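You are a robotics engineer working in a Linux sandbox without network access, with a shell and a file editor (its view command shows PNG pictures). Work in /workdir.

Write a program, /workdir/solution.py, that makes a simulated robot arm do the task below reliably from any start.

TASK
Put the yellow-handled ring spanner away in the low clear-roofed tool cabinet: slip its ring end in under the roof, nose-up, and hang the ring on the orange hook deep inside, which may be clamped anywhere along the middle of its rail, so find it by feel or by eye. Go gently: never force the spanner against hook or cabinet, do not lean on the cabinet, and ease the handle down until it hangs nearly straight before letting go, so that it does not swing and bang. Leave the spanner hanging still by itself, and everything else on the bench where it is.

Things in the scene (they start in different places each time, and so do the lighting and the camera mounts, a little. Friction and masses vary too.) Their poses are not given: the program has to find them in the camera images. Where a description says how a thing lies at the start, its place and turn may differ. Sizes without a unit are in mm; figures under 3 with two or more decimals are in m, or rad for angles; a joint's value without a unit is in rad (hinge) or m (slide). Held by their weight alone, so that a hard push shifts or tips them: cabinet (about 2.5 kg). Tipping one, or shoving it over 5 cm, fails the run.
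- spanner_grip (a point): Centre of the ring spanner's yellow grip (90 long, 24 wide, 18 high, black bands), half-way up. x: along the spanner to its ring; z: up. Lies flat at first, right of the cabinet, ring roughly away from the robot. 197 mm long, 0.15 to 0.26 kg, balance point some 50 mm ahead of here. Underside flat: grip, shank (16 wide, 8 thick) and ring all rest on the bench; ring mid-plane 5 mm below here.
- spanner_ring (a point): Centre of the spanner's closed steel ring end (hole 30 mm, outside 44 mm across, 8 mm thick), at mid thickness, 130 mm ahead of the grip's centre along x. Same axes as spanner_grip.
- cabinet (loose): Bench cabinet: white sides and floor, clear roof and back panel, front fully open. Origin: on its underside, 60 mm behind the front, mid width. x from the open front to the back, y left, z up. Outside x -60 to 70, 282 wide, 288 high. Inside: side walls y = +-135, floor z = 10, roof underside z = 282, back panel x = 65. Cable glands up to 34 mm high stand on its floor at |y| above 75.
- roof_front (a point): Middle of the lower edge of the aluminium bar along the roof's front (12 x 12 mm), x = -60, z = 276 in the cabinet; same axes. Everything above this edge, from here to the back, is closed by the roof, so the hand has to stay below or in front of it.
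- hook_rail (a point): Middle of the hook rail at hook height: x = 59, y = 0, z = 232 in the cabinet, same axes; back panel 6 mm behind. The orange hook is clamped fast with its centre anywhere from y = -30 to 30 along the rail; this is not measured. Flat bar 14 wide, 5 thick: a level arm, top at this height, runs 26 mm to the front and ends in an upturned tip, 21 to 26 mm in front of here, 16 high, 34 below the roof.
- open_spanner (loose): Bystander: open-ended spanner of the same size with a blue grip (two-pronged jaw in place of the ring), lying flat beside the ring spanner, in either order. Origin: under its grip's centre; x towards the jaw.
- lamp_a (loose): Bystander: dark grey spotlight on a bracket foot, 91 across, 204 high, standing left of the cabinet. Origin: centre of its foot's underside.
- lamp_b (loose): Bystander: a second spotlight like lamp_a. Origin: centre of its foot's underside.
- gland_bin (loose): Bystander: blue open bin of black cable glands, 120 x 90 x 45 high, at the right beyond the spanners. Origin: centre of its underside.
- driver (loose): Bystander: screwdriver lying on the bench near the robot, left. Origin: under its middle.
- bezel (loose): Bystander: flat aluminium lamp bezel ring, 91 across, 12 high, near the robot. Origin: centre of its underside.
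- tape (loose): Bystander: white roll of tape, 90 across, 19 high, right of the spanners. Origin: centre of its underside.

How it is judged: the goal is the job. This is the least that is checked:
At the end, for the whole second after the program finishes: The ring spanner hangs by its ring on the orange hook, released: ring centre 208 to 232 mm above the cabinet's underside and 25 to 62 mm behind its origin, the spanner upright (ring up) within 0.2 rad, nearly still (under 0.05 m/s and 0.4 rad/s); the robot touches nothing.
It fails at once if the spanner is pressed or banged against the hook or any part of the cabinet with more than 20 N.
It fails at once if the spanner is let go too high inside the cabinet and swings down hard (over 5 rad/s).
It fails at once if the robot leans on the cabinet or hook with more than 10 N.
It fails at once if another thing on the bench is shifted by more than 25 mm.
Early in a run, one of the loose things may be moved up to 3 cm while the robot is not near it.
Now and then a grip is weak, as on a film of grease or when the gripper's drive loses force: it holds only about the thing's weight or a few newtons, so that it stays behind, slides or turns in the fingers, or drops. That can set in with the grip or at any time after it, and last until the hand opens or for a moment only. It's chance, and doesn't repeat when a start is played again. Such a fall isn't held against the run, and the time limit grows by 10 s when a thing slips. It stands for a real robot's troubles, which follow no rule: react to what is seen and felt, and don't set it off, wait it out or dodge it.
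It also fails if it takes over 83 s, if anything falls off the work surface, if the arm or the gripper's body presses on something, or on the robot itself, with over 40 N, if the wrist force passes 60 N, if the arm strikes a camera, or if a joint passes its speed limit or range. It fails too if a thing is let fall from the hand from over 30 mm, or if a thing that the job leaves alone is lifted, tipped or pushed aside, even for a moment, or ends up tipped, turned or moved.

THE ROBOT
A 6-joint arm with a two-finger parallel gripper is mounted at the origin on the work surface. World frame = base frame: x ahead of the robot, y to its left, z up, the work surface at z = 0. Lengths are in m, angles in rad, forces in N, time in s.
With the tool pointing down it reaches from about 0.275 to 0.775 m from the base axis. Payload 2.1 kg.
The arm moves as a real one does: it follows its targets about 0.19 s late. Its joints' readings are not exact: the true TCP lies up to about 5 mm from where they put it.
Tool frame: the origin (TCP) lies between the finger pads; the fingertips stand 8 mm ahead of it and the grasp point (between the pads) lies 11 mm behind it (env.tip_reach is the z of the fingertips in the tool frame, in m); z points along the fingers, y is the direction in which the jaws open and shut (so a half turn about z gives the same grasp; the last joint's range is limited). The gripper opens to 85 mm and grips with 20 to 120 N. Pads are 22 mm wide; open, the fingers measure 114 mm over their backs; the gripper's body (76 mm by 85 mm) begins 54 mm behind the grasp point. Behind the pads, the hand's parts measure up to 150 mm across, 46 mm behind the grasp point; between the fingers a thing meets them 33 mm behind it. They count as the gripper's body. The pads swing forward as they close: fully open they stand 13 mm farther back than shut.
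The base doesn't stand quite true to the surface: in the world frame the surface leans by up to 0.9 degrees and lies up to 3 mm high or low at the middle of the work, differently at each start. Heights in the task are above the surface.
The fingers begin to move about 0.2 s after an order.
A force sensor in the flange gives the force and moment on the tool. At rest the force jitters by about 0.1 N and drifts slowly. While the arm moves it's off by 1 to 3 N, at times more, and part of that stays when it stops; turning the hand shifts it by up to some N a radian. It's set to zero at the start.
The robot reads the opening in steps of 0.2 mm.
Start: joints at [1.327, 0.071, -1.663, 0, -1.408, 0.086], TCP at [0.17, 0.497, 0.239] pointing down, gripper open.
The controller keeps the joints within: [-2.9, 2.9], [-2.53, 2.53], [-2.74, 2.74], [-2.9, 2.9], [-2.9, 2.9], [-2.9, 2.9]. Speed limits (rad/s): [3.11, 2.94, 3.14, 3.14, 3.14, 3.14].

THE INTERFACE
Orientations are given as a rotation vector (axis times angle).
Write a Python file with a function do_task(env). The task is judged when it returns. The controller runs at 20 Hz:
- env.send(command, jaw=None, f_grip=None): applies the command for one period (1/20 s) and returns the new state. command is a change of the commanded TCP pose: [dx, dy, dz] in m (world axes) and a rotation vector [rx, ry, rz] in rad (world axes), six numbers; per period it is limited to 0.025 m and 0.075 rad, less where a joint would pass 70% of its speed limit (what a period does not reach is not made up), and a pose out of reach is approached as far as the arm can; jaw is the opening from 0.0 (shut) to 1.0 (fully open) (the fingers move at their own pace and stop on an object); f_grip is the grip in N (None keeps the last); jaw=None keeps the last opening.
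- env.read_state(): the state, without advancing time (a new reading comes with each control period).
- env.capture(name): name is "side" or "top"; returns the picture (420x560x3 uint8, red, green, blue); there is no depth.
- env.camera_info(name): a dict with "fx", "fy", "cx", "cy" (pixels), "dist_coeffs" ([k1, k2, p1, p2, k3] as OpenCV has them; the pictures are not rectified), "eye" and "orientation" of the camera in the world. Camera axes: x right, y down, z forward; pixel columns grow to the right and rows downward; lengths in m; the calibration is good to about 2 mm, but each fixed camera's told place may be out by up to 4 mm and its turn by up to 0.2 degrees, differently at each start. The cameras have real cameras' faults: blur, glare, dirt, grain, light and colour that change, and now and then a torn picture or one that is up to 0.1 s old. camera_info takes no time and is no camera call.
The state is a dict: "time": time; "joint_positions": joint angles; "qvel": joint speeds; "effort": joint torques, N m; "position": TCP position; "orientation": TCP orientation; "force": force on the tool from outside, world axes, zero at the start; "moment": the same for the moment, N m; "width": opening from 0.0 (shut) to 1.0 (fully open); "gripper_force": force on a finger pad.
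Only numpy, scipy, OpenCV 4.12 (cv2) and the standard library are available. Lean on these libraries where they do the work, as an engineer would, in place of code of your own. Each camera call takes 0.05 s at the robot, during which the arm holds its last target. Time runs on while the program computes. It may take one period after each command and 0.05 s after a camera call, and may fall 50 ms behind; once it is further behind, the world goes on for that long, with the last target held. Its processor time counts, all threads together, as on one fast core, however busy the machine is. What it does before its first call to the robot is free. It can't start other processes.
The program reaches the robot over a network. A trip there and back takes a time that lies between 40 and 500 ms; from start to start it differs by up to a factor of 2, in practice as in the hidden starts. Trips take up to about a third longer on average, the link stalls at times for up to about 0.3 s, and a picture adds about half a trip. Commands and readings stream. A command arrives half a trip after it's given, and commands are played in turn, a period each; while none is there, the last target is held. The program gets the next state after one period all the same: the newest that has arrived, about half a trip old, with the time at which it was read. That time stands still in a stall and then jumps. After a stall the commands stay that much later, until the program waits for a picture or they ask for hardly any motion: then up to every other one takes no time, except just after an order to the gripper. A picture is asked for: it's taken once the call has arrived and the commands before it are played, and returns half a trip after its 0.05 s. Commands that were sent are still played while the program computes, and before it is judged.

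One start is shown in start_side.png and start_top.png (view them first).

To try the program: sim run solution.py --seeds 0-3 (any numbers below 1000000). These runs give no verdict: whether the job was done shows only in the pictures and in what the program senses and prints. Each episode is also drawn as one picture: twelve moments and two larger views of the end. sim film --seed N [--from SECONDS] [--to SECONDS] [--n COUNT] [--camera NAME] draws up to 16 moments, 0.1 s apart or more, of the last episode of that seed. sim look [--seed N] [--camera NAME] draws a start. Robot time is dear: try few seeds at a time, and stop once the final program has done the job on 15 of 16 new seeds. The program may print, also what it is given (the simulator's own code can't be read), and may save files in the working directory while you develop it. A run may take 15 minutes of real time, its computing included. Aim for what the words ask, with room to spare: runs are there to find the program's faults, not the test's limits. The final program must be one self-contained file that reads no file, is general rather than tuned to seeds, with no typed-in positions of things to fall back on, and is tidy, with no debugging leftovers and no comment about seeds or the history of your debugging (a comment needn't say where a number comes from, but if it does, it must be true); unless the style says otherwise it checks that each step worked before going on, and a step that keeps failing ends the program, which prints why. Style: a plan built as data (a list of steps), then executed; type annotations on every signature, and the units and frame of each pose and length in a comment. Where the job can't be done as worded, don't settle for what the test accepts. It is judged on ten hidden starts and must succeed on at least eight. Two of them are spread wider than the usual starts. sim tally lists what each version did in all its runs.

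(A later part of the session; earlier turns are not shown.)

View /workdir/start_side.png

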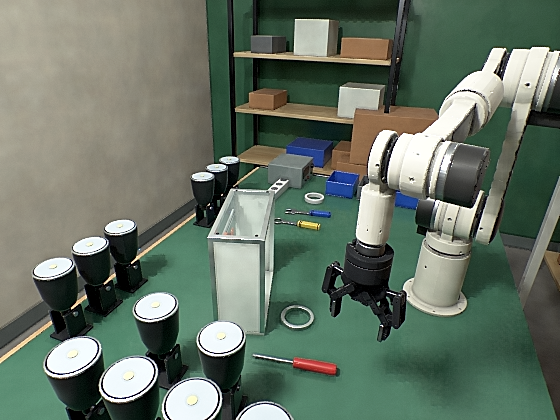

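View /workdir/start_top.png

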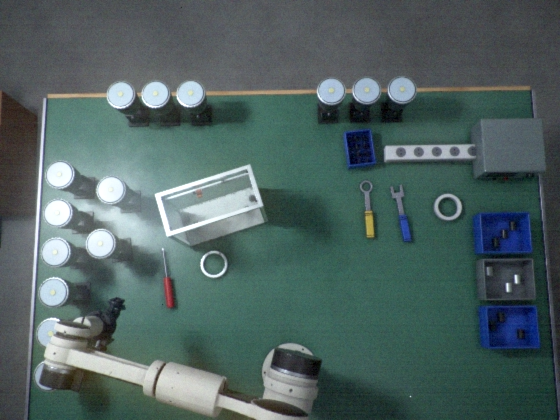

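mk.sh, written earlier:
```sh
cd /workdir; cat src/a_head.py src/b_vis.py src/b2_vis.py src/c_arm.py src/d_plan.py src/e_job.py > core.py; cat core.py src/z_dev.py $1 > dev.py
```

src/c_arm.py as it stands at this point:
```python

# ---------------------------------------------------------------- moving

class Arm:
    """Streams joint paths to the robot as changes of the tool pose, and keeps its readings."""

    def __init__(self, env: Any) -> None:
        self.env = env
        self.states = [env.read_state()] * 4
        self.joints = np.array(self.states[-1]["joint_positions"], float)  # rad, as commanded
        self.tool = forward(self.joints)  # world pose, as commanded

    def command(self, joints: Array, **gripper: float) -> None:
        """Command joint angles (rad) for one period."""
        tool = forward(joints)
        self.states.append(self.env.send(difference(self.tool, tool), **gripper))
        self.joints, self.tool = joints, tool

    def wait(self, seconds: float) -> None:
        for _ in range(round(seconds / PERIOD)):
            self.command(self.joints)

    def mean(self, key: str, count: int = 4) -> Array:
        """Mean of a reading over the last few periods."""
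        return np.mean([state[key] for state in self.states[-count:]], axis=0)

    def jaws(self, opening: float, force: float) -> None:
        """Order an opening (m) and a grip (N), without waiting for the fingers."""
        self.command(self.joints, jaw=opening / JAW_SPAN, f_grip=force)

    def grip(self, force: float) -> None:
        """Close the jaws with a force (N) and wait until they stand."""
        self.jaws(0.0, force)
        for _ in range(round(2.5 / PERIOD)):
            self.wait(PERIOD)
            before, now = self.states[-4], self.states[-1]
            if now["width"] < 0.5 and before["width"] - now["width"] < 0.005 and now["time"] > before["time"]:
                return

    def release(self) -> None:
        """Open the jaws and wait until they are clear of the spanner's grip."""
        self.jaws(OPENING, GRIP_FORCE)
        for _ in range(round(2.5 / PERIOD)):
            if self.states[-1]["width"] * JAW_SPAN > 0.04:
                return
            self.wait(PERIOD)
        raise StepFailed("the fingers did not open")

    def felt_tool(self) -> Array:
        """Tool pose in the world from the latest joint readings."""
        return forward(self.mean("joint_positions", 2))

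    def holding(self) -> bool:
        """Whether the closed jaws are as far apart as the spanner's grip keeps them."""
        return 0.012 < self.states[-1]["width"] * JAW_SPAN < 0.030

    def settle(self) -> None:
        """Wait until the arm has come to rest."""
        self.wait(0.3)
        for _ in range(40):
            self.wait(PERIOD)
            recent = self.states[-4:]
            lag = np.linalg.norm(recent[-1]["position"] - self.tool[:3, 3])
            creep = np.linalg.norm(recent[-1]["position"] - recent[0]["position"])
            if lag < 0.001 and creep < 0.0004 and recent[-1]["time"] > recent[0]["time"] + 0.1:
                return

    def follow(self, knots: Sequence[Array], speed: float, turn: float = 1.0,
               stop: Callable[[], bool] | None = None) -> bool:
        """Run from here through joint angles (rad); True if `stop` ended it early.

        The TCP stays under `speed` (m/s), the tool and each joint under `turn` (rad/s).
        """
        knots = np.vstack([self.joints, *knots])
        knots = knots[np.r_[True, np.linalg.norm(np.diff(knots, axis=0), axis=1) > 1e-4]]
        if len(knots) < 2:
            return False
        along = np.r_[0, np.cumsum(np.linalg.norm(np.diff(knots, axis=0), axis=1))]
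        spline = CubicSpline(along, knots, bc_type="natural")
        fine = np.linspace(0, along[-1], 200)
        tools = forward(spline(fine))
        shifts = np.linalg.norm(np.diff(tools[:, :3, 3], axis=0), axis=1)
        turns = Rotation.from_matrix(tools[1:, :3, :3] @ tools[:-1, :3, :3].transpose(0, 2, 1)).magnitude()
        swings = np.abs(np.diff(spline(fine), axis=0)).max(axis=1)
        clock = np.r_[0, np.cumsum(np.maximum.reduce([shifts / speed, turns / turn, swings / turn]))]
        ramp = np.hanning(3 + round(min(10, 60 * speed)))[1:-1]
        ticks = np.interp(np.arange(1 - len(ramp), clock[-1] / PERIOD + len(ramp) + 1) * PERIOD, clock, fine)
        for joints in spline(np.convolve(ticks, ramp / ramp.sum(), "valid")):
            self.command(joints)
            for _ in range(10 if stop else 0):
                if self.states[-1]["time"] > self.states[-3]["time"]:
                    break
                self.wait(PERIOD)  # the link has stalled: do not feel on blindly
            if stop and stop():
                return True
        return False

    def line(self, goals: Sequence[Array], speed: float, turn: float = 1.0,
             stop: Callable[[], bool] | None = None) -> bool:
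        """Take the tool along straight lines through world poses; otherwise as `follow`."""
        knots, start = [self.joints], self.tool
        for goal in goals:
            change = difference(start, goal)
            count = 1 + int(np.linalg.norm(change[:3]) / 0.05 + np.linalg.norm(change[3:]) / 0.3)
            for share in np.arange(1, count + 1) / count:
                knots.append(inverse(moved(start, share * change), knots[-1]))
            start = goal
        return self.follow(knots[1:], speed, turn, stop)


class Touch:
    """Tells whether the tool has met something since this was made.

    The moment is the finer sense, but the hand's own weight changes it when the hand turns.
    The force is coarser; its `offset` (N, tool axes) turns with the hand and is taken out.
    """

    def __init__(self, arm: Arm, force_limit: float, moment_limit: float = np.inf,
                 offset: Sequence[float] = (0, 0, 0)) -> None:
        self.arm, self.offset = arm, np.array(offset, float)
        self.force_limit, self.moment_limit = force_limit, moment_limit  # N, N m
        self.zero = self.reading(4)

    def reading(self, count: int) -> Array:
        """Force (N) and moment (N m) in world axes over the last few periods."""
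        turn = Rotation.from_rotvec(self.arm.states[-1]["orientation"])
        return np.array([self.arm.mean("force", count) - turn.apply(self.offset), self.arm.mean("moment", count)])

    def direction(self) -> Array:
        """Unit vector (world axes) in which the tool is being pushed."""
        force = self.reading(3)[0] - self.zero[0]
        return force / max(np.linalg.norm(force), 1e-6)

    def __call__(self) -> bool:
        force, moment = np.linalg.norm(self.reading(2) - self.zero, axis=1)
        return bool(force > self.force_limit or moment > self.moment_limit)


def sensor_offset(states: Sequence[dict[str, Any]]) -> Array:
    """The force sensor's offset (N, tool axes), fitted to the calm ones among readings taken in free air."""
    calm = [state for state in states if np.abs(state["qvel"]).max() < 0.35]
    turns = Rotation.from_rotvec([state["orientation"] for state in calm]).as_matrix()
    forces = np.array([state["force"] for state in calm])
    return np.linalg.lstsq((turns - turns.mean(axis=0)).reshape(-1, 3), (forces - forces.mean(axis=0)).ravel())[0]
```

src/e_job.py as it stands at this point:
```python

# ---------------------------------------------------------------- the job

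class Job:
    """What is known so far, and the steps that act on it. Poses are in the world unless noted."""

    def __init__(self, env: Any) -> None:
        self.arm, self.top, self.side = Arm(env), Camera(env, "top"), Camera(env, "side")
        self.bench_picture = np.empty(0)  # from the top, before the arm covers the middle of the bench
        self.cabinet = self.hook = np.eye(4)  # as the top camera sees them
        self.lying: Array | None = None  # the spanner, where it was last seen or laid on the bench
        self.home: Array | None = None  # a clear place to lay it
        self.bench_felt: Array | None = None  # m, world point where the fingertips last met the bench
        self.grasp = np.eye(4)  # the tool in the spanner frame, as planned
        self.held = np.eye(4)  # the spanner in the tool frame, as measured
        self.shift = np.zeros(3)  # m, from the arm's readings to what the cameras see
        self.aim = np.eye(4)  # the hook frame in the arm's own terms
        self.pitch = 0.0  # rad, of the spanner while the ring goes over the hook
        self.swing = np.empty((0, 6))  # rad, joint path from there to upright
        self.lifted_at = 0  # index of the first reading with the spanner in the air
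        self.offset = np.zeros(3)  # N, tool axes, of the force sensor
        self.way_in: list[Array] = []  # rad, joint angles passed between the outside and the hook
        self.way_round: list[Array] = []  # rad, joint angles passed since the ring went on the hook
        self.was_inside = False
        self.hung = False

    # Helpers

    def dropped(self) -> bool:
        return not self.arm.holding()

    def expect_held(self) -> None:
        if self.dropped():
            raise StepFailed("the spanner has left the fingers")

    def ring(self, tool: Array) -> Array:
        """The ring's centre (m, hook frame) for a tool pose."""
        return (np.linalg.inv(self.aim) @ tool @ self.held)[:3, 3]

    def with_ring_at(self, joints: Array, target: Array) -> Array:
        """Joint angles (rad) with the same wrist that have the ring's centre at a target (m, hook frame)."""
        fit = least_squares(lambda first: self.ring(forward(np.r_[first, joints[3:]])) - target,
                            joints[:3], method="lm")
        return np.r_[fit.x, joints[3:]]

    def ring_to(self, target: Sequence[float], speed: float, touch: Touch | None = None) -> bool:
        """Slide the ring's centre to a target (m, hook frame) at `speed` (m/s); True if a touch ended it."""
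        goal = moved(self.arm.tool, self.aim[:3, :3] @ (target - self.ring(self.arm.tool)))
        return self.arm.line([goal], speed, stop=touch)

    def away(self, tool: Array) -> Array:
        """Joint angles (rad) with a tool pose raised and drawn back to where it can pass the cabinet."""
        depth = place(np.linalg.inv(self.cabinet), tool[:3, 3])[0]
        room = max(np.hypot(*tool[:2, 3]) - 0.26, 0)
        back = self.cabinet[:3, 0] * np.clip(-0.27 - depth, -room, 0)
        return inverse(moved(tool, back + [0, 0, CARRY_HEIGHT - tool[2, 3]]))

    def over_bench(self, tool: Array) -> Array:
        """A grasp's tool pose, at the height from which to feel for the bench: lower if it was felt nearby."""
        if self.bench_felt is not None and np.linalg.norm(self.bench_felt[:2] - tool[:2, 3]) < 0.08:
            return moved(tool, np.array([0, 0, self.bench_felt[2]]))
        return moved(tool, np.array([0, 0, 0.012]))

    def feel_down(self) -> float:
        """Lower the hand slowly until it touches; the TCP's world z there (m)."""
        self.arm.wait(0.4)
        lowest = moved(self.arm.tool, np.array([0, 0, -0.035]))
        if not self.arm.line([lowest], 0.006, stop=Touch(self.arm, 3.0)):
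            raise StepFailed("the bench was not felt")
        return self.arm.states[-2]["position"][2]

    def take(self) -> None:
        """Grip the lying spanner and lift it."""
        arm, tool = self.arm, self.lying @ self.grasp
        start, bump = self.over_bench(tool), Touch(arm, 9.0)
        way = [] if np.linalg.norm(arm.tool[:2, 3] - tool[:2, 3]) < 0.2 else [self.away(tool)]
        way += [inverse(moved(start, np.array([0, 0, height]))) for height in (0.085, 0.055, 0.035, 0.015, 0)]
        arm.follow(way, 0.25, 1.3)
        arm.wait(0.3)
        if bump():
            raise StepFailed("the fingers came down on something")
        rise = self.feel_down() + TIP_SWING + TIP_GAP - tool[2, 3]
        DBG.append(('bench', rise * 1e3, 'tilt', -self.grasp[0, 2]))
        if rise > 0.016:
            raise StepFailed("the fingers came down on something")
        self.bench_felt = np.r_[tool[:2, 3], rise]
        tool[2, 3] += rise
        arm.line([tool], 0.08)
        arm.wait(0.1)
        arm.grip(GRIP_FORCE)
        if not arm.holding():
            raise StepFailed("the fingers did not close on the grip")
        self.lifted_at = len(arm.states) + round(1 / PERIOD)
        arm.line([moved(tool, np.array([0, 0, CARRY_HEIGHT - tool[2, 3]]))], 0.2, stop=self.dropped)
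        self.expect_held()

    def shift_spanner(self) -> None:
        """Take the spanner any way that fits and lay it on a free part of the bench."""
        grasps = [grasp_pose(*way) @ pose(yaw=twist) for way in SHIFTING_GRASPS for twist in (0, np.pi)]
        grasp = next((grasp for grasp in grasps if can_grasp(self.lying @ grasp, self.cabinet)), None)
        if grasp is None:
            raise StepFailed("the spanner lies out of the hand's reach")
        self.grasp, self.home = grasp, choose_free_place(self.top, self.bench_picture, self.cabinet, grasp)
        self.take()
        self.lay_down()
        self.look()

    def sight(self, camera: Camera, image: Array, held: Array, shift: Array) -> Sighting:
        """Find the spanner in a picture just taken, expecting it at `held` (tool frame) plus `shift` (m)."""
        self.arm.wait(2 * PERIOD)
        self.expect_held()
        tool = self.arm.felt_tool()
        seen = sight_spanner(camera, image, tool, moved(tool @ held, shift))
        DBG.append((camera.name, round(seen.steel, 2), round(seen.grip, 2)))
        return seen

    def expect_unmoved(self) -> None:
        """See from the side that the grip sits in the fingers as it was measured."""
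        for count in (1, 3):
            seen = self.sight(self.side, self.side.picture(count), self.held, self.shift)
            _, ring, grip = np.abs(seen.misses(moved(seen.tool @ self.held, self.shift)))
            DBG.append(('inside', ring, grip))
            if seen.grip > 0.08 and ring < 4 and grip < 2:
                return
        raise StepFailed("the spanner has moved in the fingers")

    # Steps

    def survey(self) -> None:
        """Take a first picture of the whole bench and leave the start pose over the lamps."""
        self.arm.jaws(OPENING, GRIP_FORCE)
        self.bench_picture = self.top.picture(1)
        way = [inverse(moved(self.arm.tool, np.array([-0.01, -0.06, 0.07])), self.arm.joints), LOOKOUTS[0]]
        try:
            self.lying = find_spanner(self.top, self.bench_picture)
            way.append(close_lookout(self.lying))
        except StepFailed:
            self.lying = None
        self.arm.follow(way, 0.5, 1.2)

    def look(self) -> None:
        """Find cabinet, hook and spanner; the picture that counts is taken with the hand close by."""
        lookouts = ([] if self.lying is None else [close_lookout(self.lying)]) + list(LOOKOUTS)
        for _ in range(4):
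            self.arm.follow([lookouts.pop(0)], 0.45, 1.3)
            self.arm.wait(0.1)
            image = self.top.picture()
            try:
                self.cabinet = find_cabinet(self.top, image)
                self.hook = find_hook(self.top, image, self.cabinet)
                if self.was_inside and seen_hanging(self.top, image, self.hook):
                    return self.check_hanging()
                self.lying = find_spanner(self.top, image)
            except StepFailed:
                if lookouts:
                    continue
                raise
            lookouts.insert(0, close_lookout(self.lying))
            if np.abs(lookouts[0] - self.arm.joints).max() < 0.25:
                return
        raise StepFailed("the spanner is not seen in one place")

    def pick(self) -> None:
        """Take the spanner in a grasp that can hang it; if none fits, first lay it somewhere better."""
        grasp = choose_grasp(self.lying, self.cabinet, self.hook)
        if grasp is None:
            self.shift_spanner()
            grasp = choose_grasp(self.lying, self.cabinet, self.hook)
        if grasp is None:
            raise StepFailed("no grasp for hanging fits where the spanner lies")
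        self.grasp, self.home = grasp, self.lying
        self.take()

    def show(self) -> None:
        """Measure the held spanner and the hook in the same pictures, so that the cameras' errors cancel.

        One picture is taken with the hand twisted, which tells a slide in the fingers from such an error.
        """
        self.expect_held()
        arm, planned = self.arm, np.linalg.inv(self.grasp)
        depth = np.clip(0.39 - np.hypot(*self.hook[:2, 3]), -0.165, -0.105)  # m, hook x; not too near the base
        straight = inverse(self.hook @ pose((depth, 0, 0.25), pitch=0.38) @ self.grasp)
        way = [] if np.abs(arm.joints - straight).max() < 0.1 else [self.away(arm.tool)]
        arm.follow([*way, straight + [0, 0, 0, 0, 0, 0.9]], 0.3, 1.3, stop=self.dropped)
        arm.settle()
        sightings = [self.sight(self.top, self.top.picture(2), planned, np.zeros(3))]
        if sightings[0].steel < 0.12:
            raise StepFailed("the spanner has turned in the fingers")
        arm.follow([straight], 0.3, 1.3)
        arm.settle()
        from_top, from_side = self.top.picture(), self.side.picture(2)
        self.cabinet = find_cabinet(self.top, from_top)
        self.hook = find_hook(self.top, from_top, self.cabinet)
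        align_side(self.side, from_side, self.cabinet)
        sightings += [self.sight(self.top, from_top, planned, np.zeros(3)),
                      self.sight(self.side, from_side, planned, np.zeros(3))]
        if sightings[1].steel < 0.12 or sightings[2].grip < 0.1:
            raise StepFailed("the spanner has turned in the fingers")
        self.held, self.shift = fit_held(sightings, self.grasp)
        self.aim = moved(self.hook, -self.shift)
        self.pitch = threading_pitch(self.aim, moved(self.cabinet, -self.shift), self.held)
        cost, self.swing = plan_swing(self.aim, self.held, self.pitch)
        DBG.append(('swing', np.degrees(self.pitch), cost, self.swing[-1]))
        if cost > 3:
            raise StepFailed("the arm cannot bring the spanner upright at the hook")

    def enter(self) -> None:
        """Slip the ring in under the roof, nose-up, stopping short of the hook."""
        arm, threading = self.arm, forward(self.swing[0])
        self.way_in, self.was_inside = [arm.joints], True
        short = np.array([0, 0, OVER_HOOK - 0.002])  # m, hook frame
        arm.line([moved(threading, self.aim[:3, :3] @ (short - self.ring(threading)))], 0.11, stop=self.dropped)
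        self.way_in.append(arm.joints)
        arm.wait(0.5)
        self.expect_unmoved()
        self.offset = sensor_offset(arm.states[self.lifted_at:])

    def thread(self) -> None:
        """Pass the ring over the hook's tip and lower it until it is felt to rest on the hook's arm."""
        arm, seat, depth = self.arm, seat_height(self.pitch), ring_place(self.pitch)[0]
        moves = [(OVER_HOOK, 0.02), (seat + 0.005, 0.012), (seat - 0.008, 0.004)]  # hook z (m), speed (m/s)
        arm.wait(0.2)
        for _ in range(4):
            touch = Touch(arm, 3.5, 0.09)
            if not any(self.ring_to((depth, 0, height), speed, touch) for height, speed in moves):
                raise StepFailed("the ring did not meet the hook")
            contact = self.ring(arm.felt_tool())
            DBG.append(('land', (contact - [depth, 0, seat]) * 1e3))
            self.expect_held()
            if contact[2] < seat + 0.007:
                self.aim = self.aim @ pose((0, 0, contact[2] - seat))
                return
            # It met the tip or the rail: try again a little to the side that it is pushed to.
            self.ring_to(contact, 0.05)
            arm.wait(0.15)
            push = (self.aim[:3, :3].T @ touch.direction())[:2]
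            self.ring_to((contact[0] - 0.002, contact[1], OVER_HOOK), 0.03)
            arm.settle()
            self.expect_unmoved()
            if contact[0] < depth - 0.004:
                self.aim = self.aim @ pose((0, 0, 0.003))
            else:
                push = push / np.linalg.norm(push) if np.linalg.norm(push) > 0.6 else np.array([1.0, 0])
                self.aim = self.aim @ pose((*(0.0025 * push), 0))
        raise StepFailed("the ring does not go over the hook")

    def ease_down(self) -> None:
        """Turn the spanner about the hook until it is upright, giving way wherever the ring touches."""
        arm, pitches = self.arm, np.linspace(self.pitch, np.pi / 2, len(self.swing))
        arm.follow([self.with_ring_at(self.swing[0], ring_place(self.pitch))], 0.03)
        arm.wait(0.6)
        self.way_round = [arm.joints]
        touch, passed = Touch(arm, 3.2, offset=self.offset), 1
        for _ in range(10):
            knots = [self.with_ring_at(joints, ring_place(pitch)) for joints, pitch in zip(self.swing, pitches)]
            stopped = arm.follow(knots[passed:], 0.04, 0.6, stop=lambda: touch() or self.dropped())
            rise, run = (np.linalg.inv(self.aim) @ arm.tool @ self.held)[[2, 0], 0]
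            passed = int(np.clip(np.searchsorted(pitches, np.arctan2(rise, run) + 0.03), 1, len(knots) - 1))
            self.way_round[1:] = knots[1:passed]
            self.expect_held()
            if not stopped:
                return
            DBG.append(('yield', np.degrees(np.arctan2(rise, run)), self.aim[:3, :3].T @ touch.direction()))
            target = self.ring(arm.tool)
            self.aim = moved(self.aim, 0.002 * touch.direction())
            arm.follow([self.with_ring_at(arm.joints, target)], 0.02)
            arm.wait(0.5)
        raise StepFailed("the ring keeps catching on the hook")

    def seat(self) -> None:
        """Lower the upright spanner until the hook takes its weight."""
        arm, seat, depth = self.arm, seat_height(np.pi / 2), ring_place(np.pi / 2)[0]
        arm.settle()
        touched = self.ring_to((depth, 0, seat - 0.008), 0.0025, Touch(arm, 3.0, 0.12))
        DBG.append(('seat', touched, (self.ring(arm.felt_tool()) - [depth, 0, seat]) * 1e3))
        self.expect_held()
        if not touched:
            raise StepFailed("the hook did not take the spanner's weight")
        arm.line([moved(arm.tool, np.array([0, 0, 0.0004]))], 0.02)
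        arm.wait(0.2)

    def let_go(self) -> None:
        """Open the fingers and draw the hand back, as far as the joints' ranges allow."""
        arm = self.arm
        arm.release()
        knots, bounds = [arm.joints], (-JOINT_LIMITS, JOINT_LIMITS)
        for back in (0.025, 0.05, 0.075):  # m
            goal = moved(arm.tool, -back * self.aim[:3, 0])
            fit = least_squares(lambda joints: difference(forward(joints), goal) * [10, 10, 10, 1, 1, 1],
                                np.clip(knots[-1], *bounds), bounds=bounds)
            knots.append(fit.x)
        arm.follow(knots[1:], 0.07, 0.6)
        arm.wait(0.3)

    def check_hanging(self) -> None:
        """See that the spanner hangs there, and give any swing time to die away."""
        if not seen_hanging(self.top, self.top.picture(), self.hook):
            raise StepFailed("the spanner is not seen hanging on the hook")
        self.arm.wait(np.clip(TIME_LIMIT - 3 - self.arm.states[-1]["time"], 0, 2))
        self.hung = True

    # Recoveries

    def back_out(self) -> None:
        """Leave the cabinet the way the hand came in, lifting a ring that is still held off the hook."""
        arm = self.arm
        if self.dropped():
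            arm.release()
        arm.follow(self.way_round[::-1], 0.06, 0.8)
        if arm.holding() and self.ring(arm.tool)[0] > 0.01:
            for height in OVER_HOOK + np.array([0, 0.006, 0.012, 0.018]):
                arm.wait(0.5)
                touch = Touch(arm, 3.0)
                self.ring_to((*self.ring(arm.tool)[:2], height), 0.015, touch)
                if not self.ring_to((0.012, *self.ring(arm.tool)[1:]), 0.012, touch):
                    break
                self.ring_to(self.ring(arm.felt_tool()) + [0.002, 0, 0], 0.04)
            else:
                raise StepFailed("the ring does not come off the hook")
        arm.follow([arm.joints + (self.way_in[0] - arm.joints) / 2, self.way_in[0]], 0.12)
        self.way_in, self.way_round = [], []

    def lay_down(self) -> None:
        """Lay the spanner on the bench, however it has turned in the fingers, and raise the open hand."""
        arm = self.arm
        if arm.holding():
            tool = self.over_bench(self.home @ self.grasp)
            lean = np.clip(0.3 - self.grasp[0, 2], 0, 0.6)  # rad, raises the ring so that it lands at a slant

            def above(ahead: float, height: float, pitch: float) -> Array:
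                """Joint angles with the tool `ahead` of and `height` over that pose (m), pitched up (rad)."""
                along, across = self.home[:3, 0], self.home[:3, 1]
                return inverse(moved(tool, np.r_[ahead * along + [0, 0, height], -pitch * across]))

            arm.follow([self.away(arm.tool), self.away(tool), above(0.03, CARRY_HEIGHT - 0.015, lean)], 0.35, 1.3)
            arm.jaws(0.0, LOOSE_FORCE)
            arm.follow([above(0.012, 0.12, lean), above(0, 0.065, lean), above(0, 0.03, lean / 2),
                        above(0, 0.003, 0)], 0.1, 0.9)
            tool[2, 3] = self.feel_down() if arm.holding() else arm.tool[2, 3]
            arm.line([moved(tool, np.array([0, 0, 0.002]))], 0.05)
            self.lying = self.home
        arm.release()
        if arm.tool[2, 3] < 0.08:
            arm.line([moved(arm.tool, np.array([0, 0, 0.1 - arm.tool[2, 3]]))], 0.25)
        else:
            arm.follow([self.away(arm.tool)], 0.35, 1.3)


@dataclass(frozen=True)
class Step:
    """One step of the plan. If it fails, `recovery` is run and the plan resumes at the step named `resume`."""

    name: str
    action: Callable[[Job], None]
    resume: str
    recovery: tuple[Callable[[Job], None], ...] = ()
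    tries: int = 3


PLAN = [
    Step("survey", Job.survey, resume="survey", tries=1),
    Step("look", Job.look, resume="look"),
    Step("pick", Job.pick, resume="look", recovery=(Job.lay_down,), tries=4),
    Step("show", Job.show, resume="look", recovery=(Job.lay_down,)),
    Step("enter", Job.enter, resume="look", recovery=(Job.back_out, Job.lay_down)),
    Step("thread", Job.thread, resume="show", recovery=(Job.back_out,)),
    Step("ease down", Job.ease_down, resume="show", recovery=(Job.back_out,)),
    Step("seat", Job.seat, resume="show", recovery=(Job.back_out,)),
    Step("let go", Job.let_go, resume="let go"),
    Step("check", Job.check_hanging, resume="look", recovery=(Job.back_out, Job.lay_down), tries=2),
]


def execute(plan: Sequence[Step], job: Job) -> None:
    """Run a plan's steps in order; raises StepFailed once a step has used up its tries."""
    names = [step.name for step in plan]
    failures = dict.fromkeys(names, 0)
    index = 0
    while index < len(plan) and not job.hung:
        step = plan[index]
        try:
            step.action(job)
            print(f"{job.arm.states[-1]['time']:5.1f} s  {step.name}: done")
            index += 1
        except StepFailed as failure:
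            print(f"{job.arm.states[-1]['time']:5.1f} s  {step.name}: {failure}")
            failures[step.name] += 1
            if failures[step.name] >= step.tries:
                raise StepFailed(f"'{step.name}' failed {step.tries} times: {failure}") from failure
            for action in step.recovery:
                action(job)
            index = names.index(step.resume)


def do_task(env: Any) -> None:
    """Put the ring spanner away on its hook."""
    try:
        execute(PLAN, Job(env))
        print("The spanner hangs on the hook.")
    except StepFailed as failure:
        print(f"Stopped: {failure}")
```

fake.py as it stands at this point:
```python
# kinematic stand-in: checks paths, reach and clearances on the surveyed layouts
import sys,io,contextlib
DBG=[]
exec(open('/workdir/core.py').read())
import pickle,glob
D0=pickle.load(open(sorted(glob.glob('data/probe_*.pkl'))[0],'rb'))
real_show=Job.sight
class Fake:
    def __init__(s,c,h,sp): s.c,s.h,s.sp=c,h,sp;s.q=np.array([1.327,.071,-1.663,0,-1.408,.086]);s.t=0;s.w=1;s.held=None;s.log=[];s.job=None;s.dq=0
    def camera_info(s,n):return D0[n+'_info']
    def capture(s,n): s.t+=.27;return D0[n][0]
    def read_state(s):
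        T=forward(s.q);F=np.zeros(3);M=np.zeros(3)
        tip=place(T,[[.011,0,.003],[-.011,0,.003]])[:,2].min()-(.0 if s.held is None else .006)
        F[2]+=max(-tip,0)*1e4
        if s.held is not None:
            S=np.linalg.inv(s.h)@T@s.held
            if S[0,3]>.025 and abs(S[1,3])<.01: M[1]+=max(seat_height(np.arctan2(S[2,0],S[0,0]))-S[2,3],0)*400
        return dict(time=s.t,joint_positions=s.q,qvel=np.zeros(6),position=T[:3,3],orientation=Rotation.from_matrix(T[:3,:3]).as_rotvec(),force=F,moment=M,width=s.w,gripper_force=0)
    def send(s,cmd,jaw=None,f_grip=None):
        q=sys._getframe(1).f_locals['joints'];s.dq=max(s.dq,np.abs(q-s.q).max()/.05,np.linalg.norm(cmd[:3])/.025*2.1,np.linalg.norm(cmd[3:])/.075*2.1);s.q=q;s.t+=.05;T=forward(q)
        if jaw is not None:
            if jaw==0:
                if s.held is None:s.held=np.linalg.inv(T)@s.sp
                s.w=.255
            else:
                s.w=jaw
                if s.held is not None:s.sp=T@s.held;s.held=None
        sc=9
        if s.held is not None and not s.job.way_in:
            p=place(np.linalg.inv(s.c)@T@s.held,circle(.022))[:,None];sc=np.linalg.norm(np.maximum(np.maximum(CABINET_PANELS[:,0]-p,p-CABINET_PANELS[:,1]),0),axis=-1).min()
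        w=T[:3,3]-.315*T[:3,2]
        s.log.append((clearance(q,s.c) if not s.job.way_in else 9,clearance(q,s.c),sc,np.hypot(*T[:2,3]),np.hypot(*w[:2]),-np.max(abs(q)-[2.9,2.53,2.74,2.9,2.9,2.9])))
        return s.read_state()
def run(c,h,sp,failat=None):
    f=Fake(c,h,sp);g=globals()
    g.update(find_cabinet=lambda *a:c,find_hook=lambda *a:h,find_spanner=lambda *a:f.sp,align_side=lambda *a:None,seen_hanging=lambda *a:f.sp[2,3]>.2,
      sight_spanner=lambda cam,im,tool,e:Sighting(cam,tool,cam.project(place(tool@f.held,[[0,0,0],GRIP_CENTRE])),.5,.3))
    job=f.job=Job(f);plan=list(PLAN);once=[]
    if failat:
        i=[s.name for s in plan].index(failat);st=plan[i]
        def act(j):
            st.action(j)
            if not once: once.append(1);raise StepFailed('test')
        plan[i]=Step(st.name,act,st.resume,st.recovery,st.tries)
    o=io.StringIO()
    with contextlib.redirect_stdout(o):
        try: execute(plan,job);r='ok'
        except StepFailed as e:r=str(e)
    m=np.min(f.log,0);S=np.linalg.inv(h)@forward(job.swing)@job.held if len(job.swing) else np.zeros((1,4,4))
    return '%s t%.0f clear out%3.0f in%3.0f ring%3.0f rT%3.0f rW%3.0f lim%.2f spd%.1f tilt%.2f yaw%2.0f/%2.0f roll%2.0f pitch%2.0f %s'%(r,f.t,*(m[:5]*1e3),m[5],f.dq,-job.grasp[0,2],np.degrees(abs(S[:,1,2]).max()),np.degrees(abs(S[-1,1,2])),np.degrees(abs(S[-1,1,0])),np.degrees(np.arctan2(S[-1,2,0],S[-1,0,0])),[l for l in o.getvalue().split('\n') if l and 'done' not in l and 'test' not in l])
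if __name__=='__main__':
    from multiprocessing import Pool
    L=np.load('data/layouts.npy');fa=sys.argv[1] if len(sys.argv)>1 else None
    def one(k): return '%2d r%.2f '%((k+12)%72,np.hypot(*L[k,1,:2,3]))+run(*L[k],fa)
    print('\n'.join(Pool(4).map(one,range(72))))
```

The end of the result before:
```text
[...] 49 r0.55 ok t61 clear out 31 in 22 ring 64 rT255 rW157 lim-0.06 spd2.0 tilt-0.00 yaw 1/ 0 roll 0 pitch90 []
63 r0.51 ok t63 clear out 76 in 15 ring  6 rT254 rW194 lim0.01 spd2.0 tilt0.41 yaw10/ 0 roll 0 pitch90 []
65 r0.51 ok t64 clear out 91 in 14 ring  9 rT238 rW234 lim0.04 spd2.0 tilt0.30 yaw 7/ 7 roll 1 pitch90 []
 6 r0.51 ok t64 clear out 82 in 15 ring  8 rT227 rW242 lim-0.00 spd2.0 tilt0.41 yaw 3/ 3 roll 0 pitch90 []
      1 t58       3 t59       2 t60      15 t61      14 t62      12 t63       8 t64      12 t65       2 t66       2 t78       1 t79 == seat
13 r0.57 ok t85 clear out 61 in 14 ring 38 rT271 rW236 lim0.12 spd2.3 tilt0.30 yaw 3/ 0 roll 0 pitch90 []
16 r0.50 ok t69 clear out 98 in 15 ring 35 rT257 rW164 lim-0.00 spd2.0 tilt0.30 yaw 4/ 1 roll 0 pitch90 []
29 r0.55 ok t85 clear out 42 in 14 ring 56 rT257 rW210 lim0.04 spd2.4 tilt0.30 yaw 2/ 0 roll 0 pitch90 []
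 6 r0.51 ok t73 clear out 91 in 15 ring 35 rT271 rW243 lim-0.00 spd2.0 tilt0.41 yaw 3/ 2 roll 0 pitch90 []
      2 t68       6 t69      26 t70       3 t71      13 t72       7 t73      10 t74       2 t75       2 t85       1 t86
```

```bash
cd /workdir; python3 - <<'E'
s=open('src/c_arm.py').read()
s=s.replace("            self.command(joints)\n            for _","            self.command(np.clip(joints, -JOINT_LIMITS, JOINT_LIMITS))\n            for _")
s=s.replace('"""Wait until the arm has come to rest."""','"""Wait until the arm has come to rest; if it stops elsewhere than commanded, go on from there."""')
s=s.replace('''recent[0]["time"] + 0.1:
                return
''','''recent[0]["time"] + 0.1:
                return
        self.joints = self.mean("joint_positions")
        self.tool = forward(self.joints)
''').replace("lag < 0.001 and","lag < 0.0013 and")
open('src/c_arm.py','w').write(s)
s=open('src/e_job.py').read()
s=s.replace('''    def over_bench''','''    def past_cabinet(self, goal: Array) -> list[Array]:
        """Joint angles (rad) that lead from here round the cabinet's front towards those of a goal."""
        start = self.away(self.arm.tool)
        count = 1 + int(abs(goal[0] - start[0]) / 0.35)
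        return [self.away(forward(joints)) for joints in np.linspace(start, goal, count, endpoint=False)]

    def over_bench''')
s=s.replace('''        way = [] if np.abs(arm.joints - straight).max() < 0.1 else [self.away(arm.tool)]
        arm.follow([*way, straight + [0, 0, 0, 0, 0, 0.9]],''','''        twisted = straight + [0, 0, 0, 0, 0, 0.9]
        way = [] if np.abs(arm.joints - straight).max() < 0.1 else self.past_cabinet(twisted)
        arm.follow([*way, twisted],''')
s=s.replace('''            arm.follow([self.away(arm.tool), self.away(tool), above(0.03, CARRY_HEIGHT - 0.015, lean)], 0.35, 1.3)''','''            beside = self.away(tool)
            arm.follow([*self.past_cabinet(beside), beside, above(0.03, CARRY_HEIGHT - 0.015, lean)], 0.35, 1.3)''')
s=s.replace("way, 0.5, 1.2","way, 0.45, 1.2")
open('src/e_job.py','w').write(s)
s=open('fake.py').read()
s=s.replace("s.q=q;s.t+=.05","s.q=q;s.t+=.05;(np.linalg.norm(cmd[3:])>.075 or np.linalg.norm(cmd[:3])>.025) and print('FAST',sys._getframe(3).f_code.co_name,cmd.round(3))")
open('fake.py','w').write(s)
E
sh mk.sh; export OMP_NUM_THREADS=1; for f in "" show; do echo == $f; python3 fake.py $f > f_$f.txt; cut -c1-300 f_$f.txt | awk '!/ ok /||/spd2.[2-9]|spd[3-9]|out *-?[0-9] |out 1[0-9] |ring *1?[0-9] |lim-|lim0.00|yaw1[1-9]|\[.+\]/'; awk '{print $4}' f_$f.txt | sort | uniq -c | tr '\n' ' '; done
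```

```text
==
13 r0.57 ok t57 clear out 61 in 14 ring 38 rT274 rW236 lim0.12 spd2.3 tilt0.30 yaw 3/ 0 roll 0 pitch90 ['FAST lay_down [-0.004 -0.012 -0.001  0.003  0.007 -0.08 ]', 'FAST lay_down [-0.001 -0.012 -0.001  0.001  0.004 -0.08 ]']
29 r0.55 ok t57 clear out 42 in 14 ring 56 rT258 rW210 lim0.04 spd2.4 tilt0.30 yaw 2/ 0 roll 0 pitch90 ['FAST lay_down [-0.001 -0.014 -0.001  0.001  0.002 -0.084]']
      4 t38      23 t39      22 t40      19 t41       1 t42       2 t57       1 t58 == show
13 r0.57 ok t78 clear out 61 in 14 ring 38 rT274 rW237 lim0.12 spd2.3 tilt0.30 yaw 3/ 0 roll 0 pitch90 ['FAST lay_down [-0.004 -0.012 -0.001  0.003  0.007 -0.08 ]', 'FAST lay_down [-0.001 -0.012 -0.001  0.001  0.004 -0.08 ]']
29 r0.55 ok t78 clear out 42 in 14 ring 56 rT258 rW210 lim0.04 spd2.4 tilt0.30 yaw 2/ 0 roll 0 pitch90 ['FAST lay_down [-0.001 -0.014 -0.001  0.001  0.002 -0.084]']
65 r0.51 ok t64 clear out 90 in 14 ring  7 rT259 rW246 lim0.04 spd2.0 tilt0.30 yaw 7/ 7 roll 1 pitch90 []
 3 r0.49 ok t62 clear out 44 in 15 ring  7 rT254 rW190 lim0.01 spd1.8 tilt0.41 yaw10/ 0 roll 0 pitch90 []
 6 r0.51 ok t64 clear out 91 in 15 ring  1 rT254 rW246 lim0.01 spd2.0 tilt0.41 yaw 3/ 3 roll 0 pitch90 []
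      1 t58       3 t59       4 t60      16 t61      15 t62      10 t63      14 t64       6 t65       2 t78       1 t79
```

```bash
cd /workdir; python3 - <<'E'
s=open('src/c_arm.py').read()
i=s.index('        ticks = np.interp');j=s.index('            self.command(np.clip')
s=s[:i]+'''        ticks = np.clip(np.arange(2 - len(ramp), clock[-1] / PERIOD + len(ramp)) * PERIOD, 0, clock[-1])
        for joints in spline(np.interp(np.convolve(ticks, ramp / ramp.sum(), "valid"), clock, fine)):
'''+s[j:]
open('src/c_arm.py','w').write(s)
s=open('src/e_job.py').read()
s=s.replace("- 0.26, 0)","- 0.21, 0)").replace("-0.27 - depth","-0.28 - depth")
open('src/e_job.py','w').write(s)
E
sh mk.sh src/h_probe.py; export OMP_NUM_THREADS=1; for f in show; do echo == $f; python3 fake.py $f > f_$f.txt; cut -c1-300 f_$f.txt | awk '!/ ok /||/spd2.[2-9]|spd[3-9]|out *-?[0-9] |out 1[0-9] |ring *1?[0-9] |lim-|lim0.00|yaw1[1-9]|\[.+\]/'; awk '{print $4}' f_$f.txt | sort | uniq -c | tr '\n' ' '; done; sim run dev.py --seeds 0,1,3,6
```

```text
== show
      3 t56       2 t57       9 t58      19 t59      11 t60      10 t61      13 t62       2 t63       2 t74       1 t75 seed 0: ran (74.99 s, 1.1 s of it while the program computed)
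  peaks (forces smoothed over 0.04 s; joint_speed as a share of its limit): {'wrist_N': 25.49, 'joint_speed': 0.44}
  printed:
      2.6 s  survey: done
      2.7 s  look: done
           bench 4.315831486613521 tilt 0.29552020666133955
     12.2 s  pick: done
           top 0.57 0.26
           top 0.37 0.17
           side 0.67 0.26
           fit [ 8.49  0.08 -0.22 66.04 -1.54  4.7   1.39 -6.51] [-0.03 -0.21  0.42  0.06  0.   -0.03 -0.31 -0.04 -0.06  0.85  0.05 -0.15  1.65 -0.04  0.47  0.14 -0.65]
           swing 38.0 0.09384380099088453 [ 0.56  0.41 -2.27 -2.28 -0.93  2.83]
     19.4 s  show: done
           side 0.18 0.24
           inside 5.160684272859552 0.9493943502724046
           side 0.18 0.24
           inside 5.077876794494216 1.016176784445963
           peak dF 11.4 [-2.19 11.13  0.46] w 21.4
     23.5 s  enter: the spanner has moved in the fingers
           hang 8.257535 6.467959 8.402667
     33.5 s  look: done
           bench 4.251767041685331 tilt 0.29552020666133955
     41.7 s  pick: done
           top 0.59 0.24
           top 0.4 0.16
           side 0.69 0.25
           fit [ 0.71 -0.57 -0.23 -0.86 10.95  4.44  1.68 -9.36] [ 0.2  -0.11  0.34 -0.1   0.11  0.09 -0.36  0.   -0.14  0.07 -0.38 -0.16 -0.02  0.27  0.44  0.17 -0.94]
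           swing 38.0 0.03705200387539999 [ 0.47  0.33 -2.32 -2.49 -0.84  2.83]
     48.7 s  show: done
           side 0.08 0.24
           inside 0.5844469550489946 0.2712946173228966
           peak dF 2.4 [-1.42  1.93  0.44] w 21.7
     52.0 s  enter: done
           land [0.08 0.23 0.63]
           peak dF 1.1 [-0.73  0.28 -0.79] w 21.7
     57.3 s  thread: done
           peak dF 2.2 [ 0.83 -0.93 -1.82] w 21.7
     62.7 s  ease down: done
       PROBE x+,x-,y+,y- [48.09 48.02  0.29  0.93] mid x 48.1 y 0.6
     67.5 s  probe: done
           seat True [-0.11  0.03  6.03]
           peak dF 1.7 [-0.27 -1.72  0.02] w 21.7
     68.3 s  seat: done
           peak dF 4.7 [2.72 0.26 3.79] w 55.0
     70.6 s  let go: done
           hang 31.88852 5.35848 7.367365
     73.5 s  check: done
    tag 22998
seed 1: ran (59.06 s, 0.79 s of it while the program computed)
  peaks (forces smoothed over 0.04 s; joint_speed as a share of its limit): {'wrist_N': 27.22, 'joint_speed': 0.44}
  printed:
      2.9 s  survey: done
      3.0 s  look: done
           bench 20.229581112828903 tilt 0.29552020666133955
      7.3 s  pick: the fingers came down on something
      9.6 s  look: done
           bench 2.8089300073936667 tilt 0.29552020666133955
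     19.2 s  pick: done
           top 0.54 0.21
           top 0.55 0.19
           side 0.57 0.34
           fit [ 11.25  -0.59  -0.12 -24.12   1.58  -6.64   4.48  -2.18] [ 0.18  0.29 -0.05 -0.2  -0.23  0.27 -0.27  0.   -0.06  1.12 -0.4  -0.08 -0.6   0.04 -0.66  0.45 -0.22]
           swing 38.0 0.006516093492195089 [ 0.31  0.32 -2.36 -0.02  0.8  -0.02]
     25.4 s  show: done
           side 0.05 0.33
           inside 1.1122589147723625 0.07047875129761817
           peak dF 2.2 [-0.38  1.87  1.1 ] w 21.7
     28.5 s  enter: done
           land [0.17 0.15 0.47]
           peak dF 1.1 [-0.75  0.57 -0.59] w 21.7
     33.8 s  thread: done
           peak dF 2.3 [-1.51 -1.09 -1.34] w 21.7
     38.7 s  ease down: done
       PROBE x+,x-,y+,y- [48.1  47.66  6.19 -8.53] mid x 47.9 y -1.2
     48.4 s  probe: done
           seat True [ 0.08  0.2  -1.48]
           peak dF 3.0 [-0.17 -0.41  2.95] w 21.7
     52.6 s  seat: done
           peak dF 2.5 [ 1.82  1.48 -0.99] w 55.0
     54.8 s  let go: done
           hang 59.24071 0.27448818 0.7589564
     57.6 s  check: done
    tag 23590
seed 3: ran (82.96 s, 1.57 s of it while the program computed)
  peaks (forces smoothed over 0.04 s; joint_speed as a share of its limit): {'wrist_N': 27.7, 'joint_speed': 0.44}
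  printed:
      2.7 s  survey: done
      2.8 s  look: done
           bench -2.3546854673363504 tilt 0.40776045305957015
     13.8 s  pick: done
           top 0.54 0.13
           top 0.35 0.13
           side 0.62 0.23
           fit [-14.79  -0.66   0.14  59.45  12.95  -0.1   -6.34  -0.41] [ 0.22 -0.44  0.64 -0.03  0.21  0.04 -0.24 -0.08  0.08 -1.48 -0.44  0.09  1.49  0.32 -0.01 -0.63 -0.04]
     21.4 s  show: held like this, the hand would meet the roof
     30.4 s  look: done
           bench -2.546499610119662 tilt 0.40776045305957015
     38.9 s  pick: done
           top 0.56 0.17
           top 0.32 0.13
           side 0.58 0.23
           fit [ 3.04  0.02 -0.06 15.76 24.49  1.3  -5.57 -1.14] [-0.06  0.03 -0.04  0.05 -0.13  0.19 -0.05  0.13 -0.14  0.3   0.01 -0.04  0.39  0.61  0.13 -0.56 -0.11]
           swing 40.0 0.10175211955209842 [ 0.64 -0.07 -2.56  0.76  0.57 -0.46]
     46.3 s  show: done
           side 0.07 0.2
           inside 0.24396729197116382 0.48251754265728686
           peak dF 1.9 [-1.46 -0.21  1.14] w 21.7
     48.9 s  enter: done
           land [0.13 0.22 1.53]
           peak dF 1.4 [-0.96 -0.7  -0.73] w 21.7
     54.0 s  thread: done
           peak dF 2.5 [1.   0.88 2.15] w 21.7
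     59.2 s  ease down: done
       PROBE x+,x-,y+,y- [51.71 41.04  7.31 -8.41] mid x 46.4 y -0.5
     74.2 s  probe: done
           seat True [ 0.12 -0.05 -1.29]
           peak dF 3.8 [ 0.01 -0.62  3.73] w 21.7
     78.5 s  seat: done
           peak dF 2.6 [-0.22  0.53 -2.52] w 55.0
     80.6 s  let go: done
           hang 25.613668 17.946104 17.29062
     80.6 s  check: done
    tag 21070
seed 6: ran (44.75 s, 0.93 s of it while the program computed)
  peaks (forces smoothed over 0.04 s; joint_speed as a share of its limit): {'wrist_N': 20.42, 'joint_speed': 0.43}
  printed:
      2.9 s  survey: done
      3.0 s  look: done
           bench 4.845717051381822 tilt 0.40776045305957015
     12.6 s  pick: done
           top 0.6 0.18
           top 0.59 0.13
           side 0.66 0.28
           fit [-11.21  -0.26  -0.09  -0.57 -31.3   -1.18  -2.57  -8.09] [ 0.09  0.2  -0.37 -0.06 -0.14  0.44  0.16 -0.17  0.12 -1.12 -0.17 -0.06 -0.01 -0.78 -0.12 -0.26 -0.81]
           swing 48.00000000000001 0.029670710902359933 [ 0.51 -0.03 -2.64 -2.56 -0.71  2.83]
     19.6 s  show: done
           side 0.06 0.27
           inside 1.5435454562726174 0.3609310425493347
           peak dF 2.4 [-0.26  2.38 -0.17] w 21.6
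     22.7 s  enter: done
           land [0.11 0.22 0.32]
           peak dF 1.7 [0.7  0.54 1.46] w 21.6
     28.3 s  thread: done
           peak dF 2.1 [-1.57 -0.46 -1.34] w 21.6
     33.4 s  ease down: done
       PROBE x+,x-,y+,y- [48.13 48.04  0.2   0.31] mid x 48.1 y 0.3
     37.5 s  probe: done
           seat True [-0.13  0.39  5.99]
           peak dF 1.9 [ 0.79 -0.94  1.42] w 21.6
     38.3 s  seat: done
           peak dF 5.8 [ 4.62 -0.2   3.5 ] w 55.0
     40.6 s  let go: done
           hang 35.22284 13.00143 15.202069
     43.3 s  check: done
    tag 27118
seed 0 drawn, picture: /workdir/pics/film_21_0.png
seed 1 drawn, picture: /workdir/pics/film_21_1.png
seed 3 drawn, picture: /workdir/pics/film_21_3.png
seed 6 drawn, picture: /workdir/pics/film_21_6.png
4 run
```

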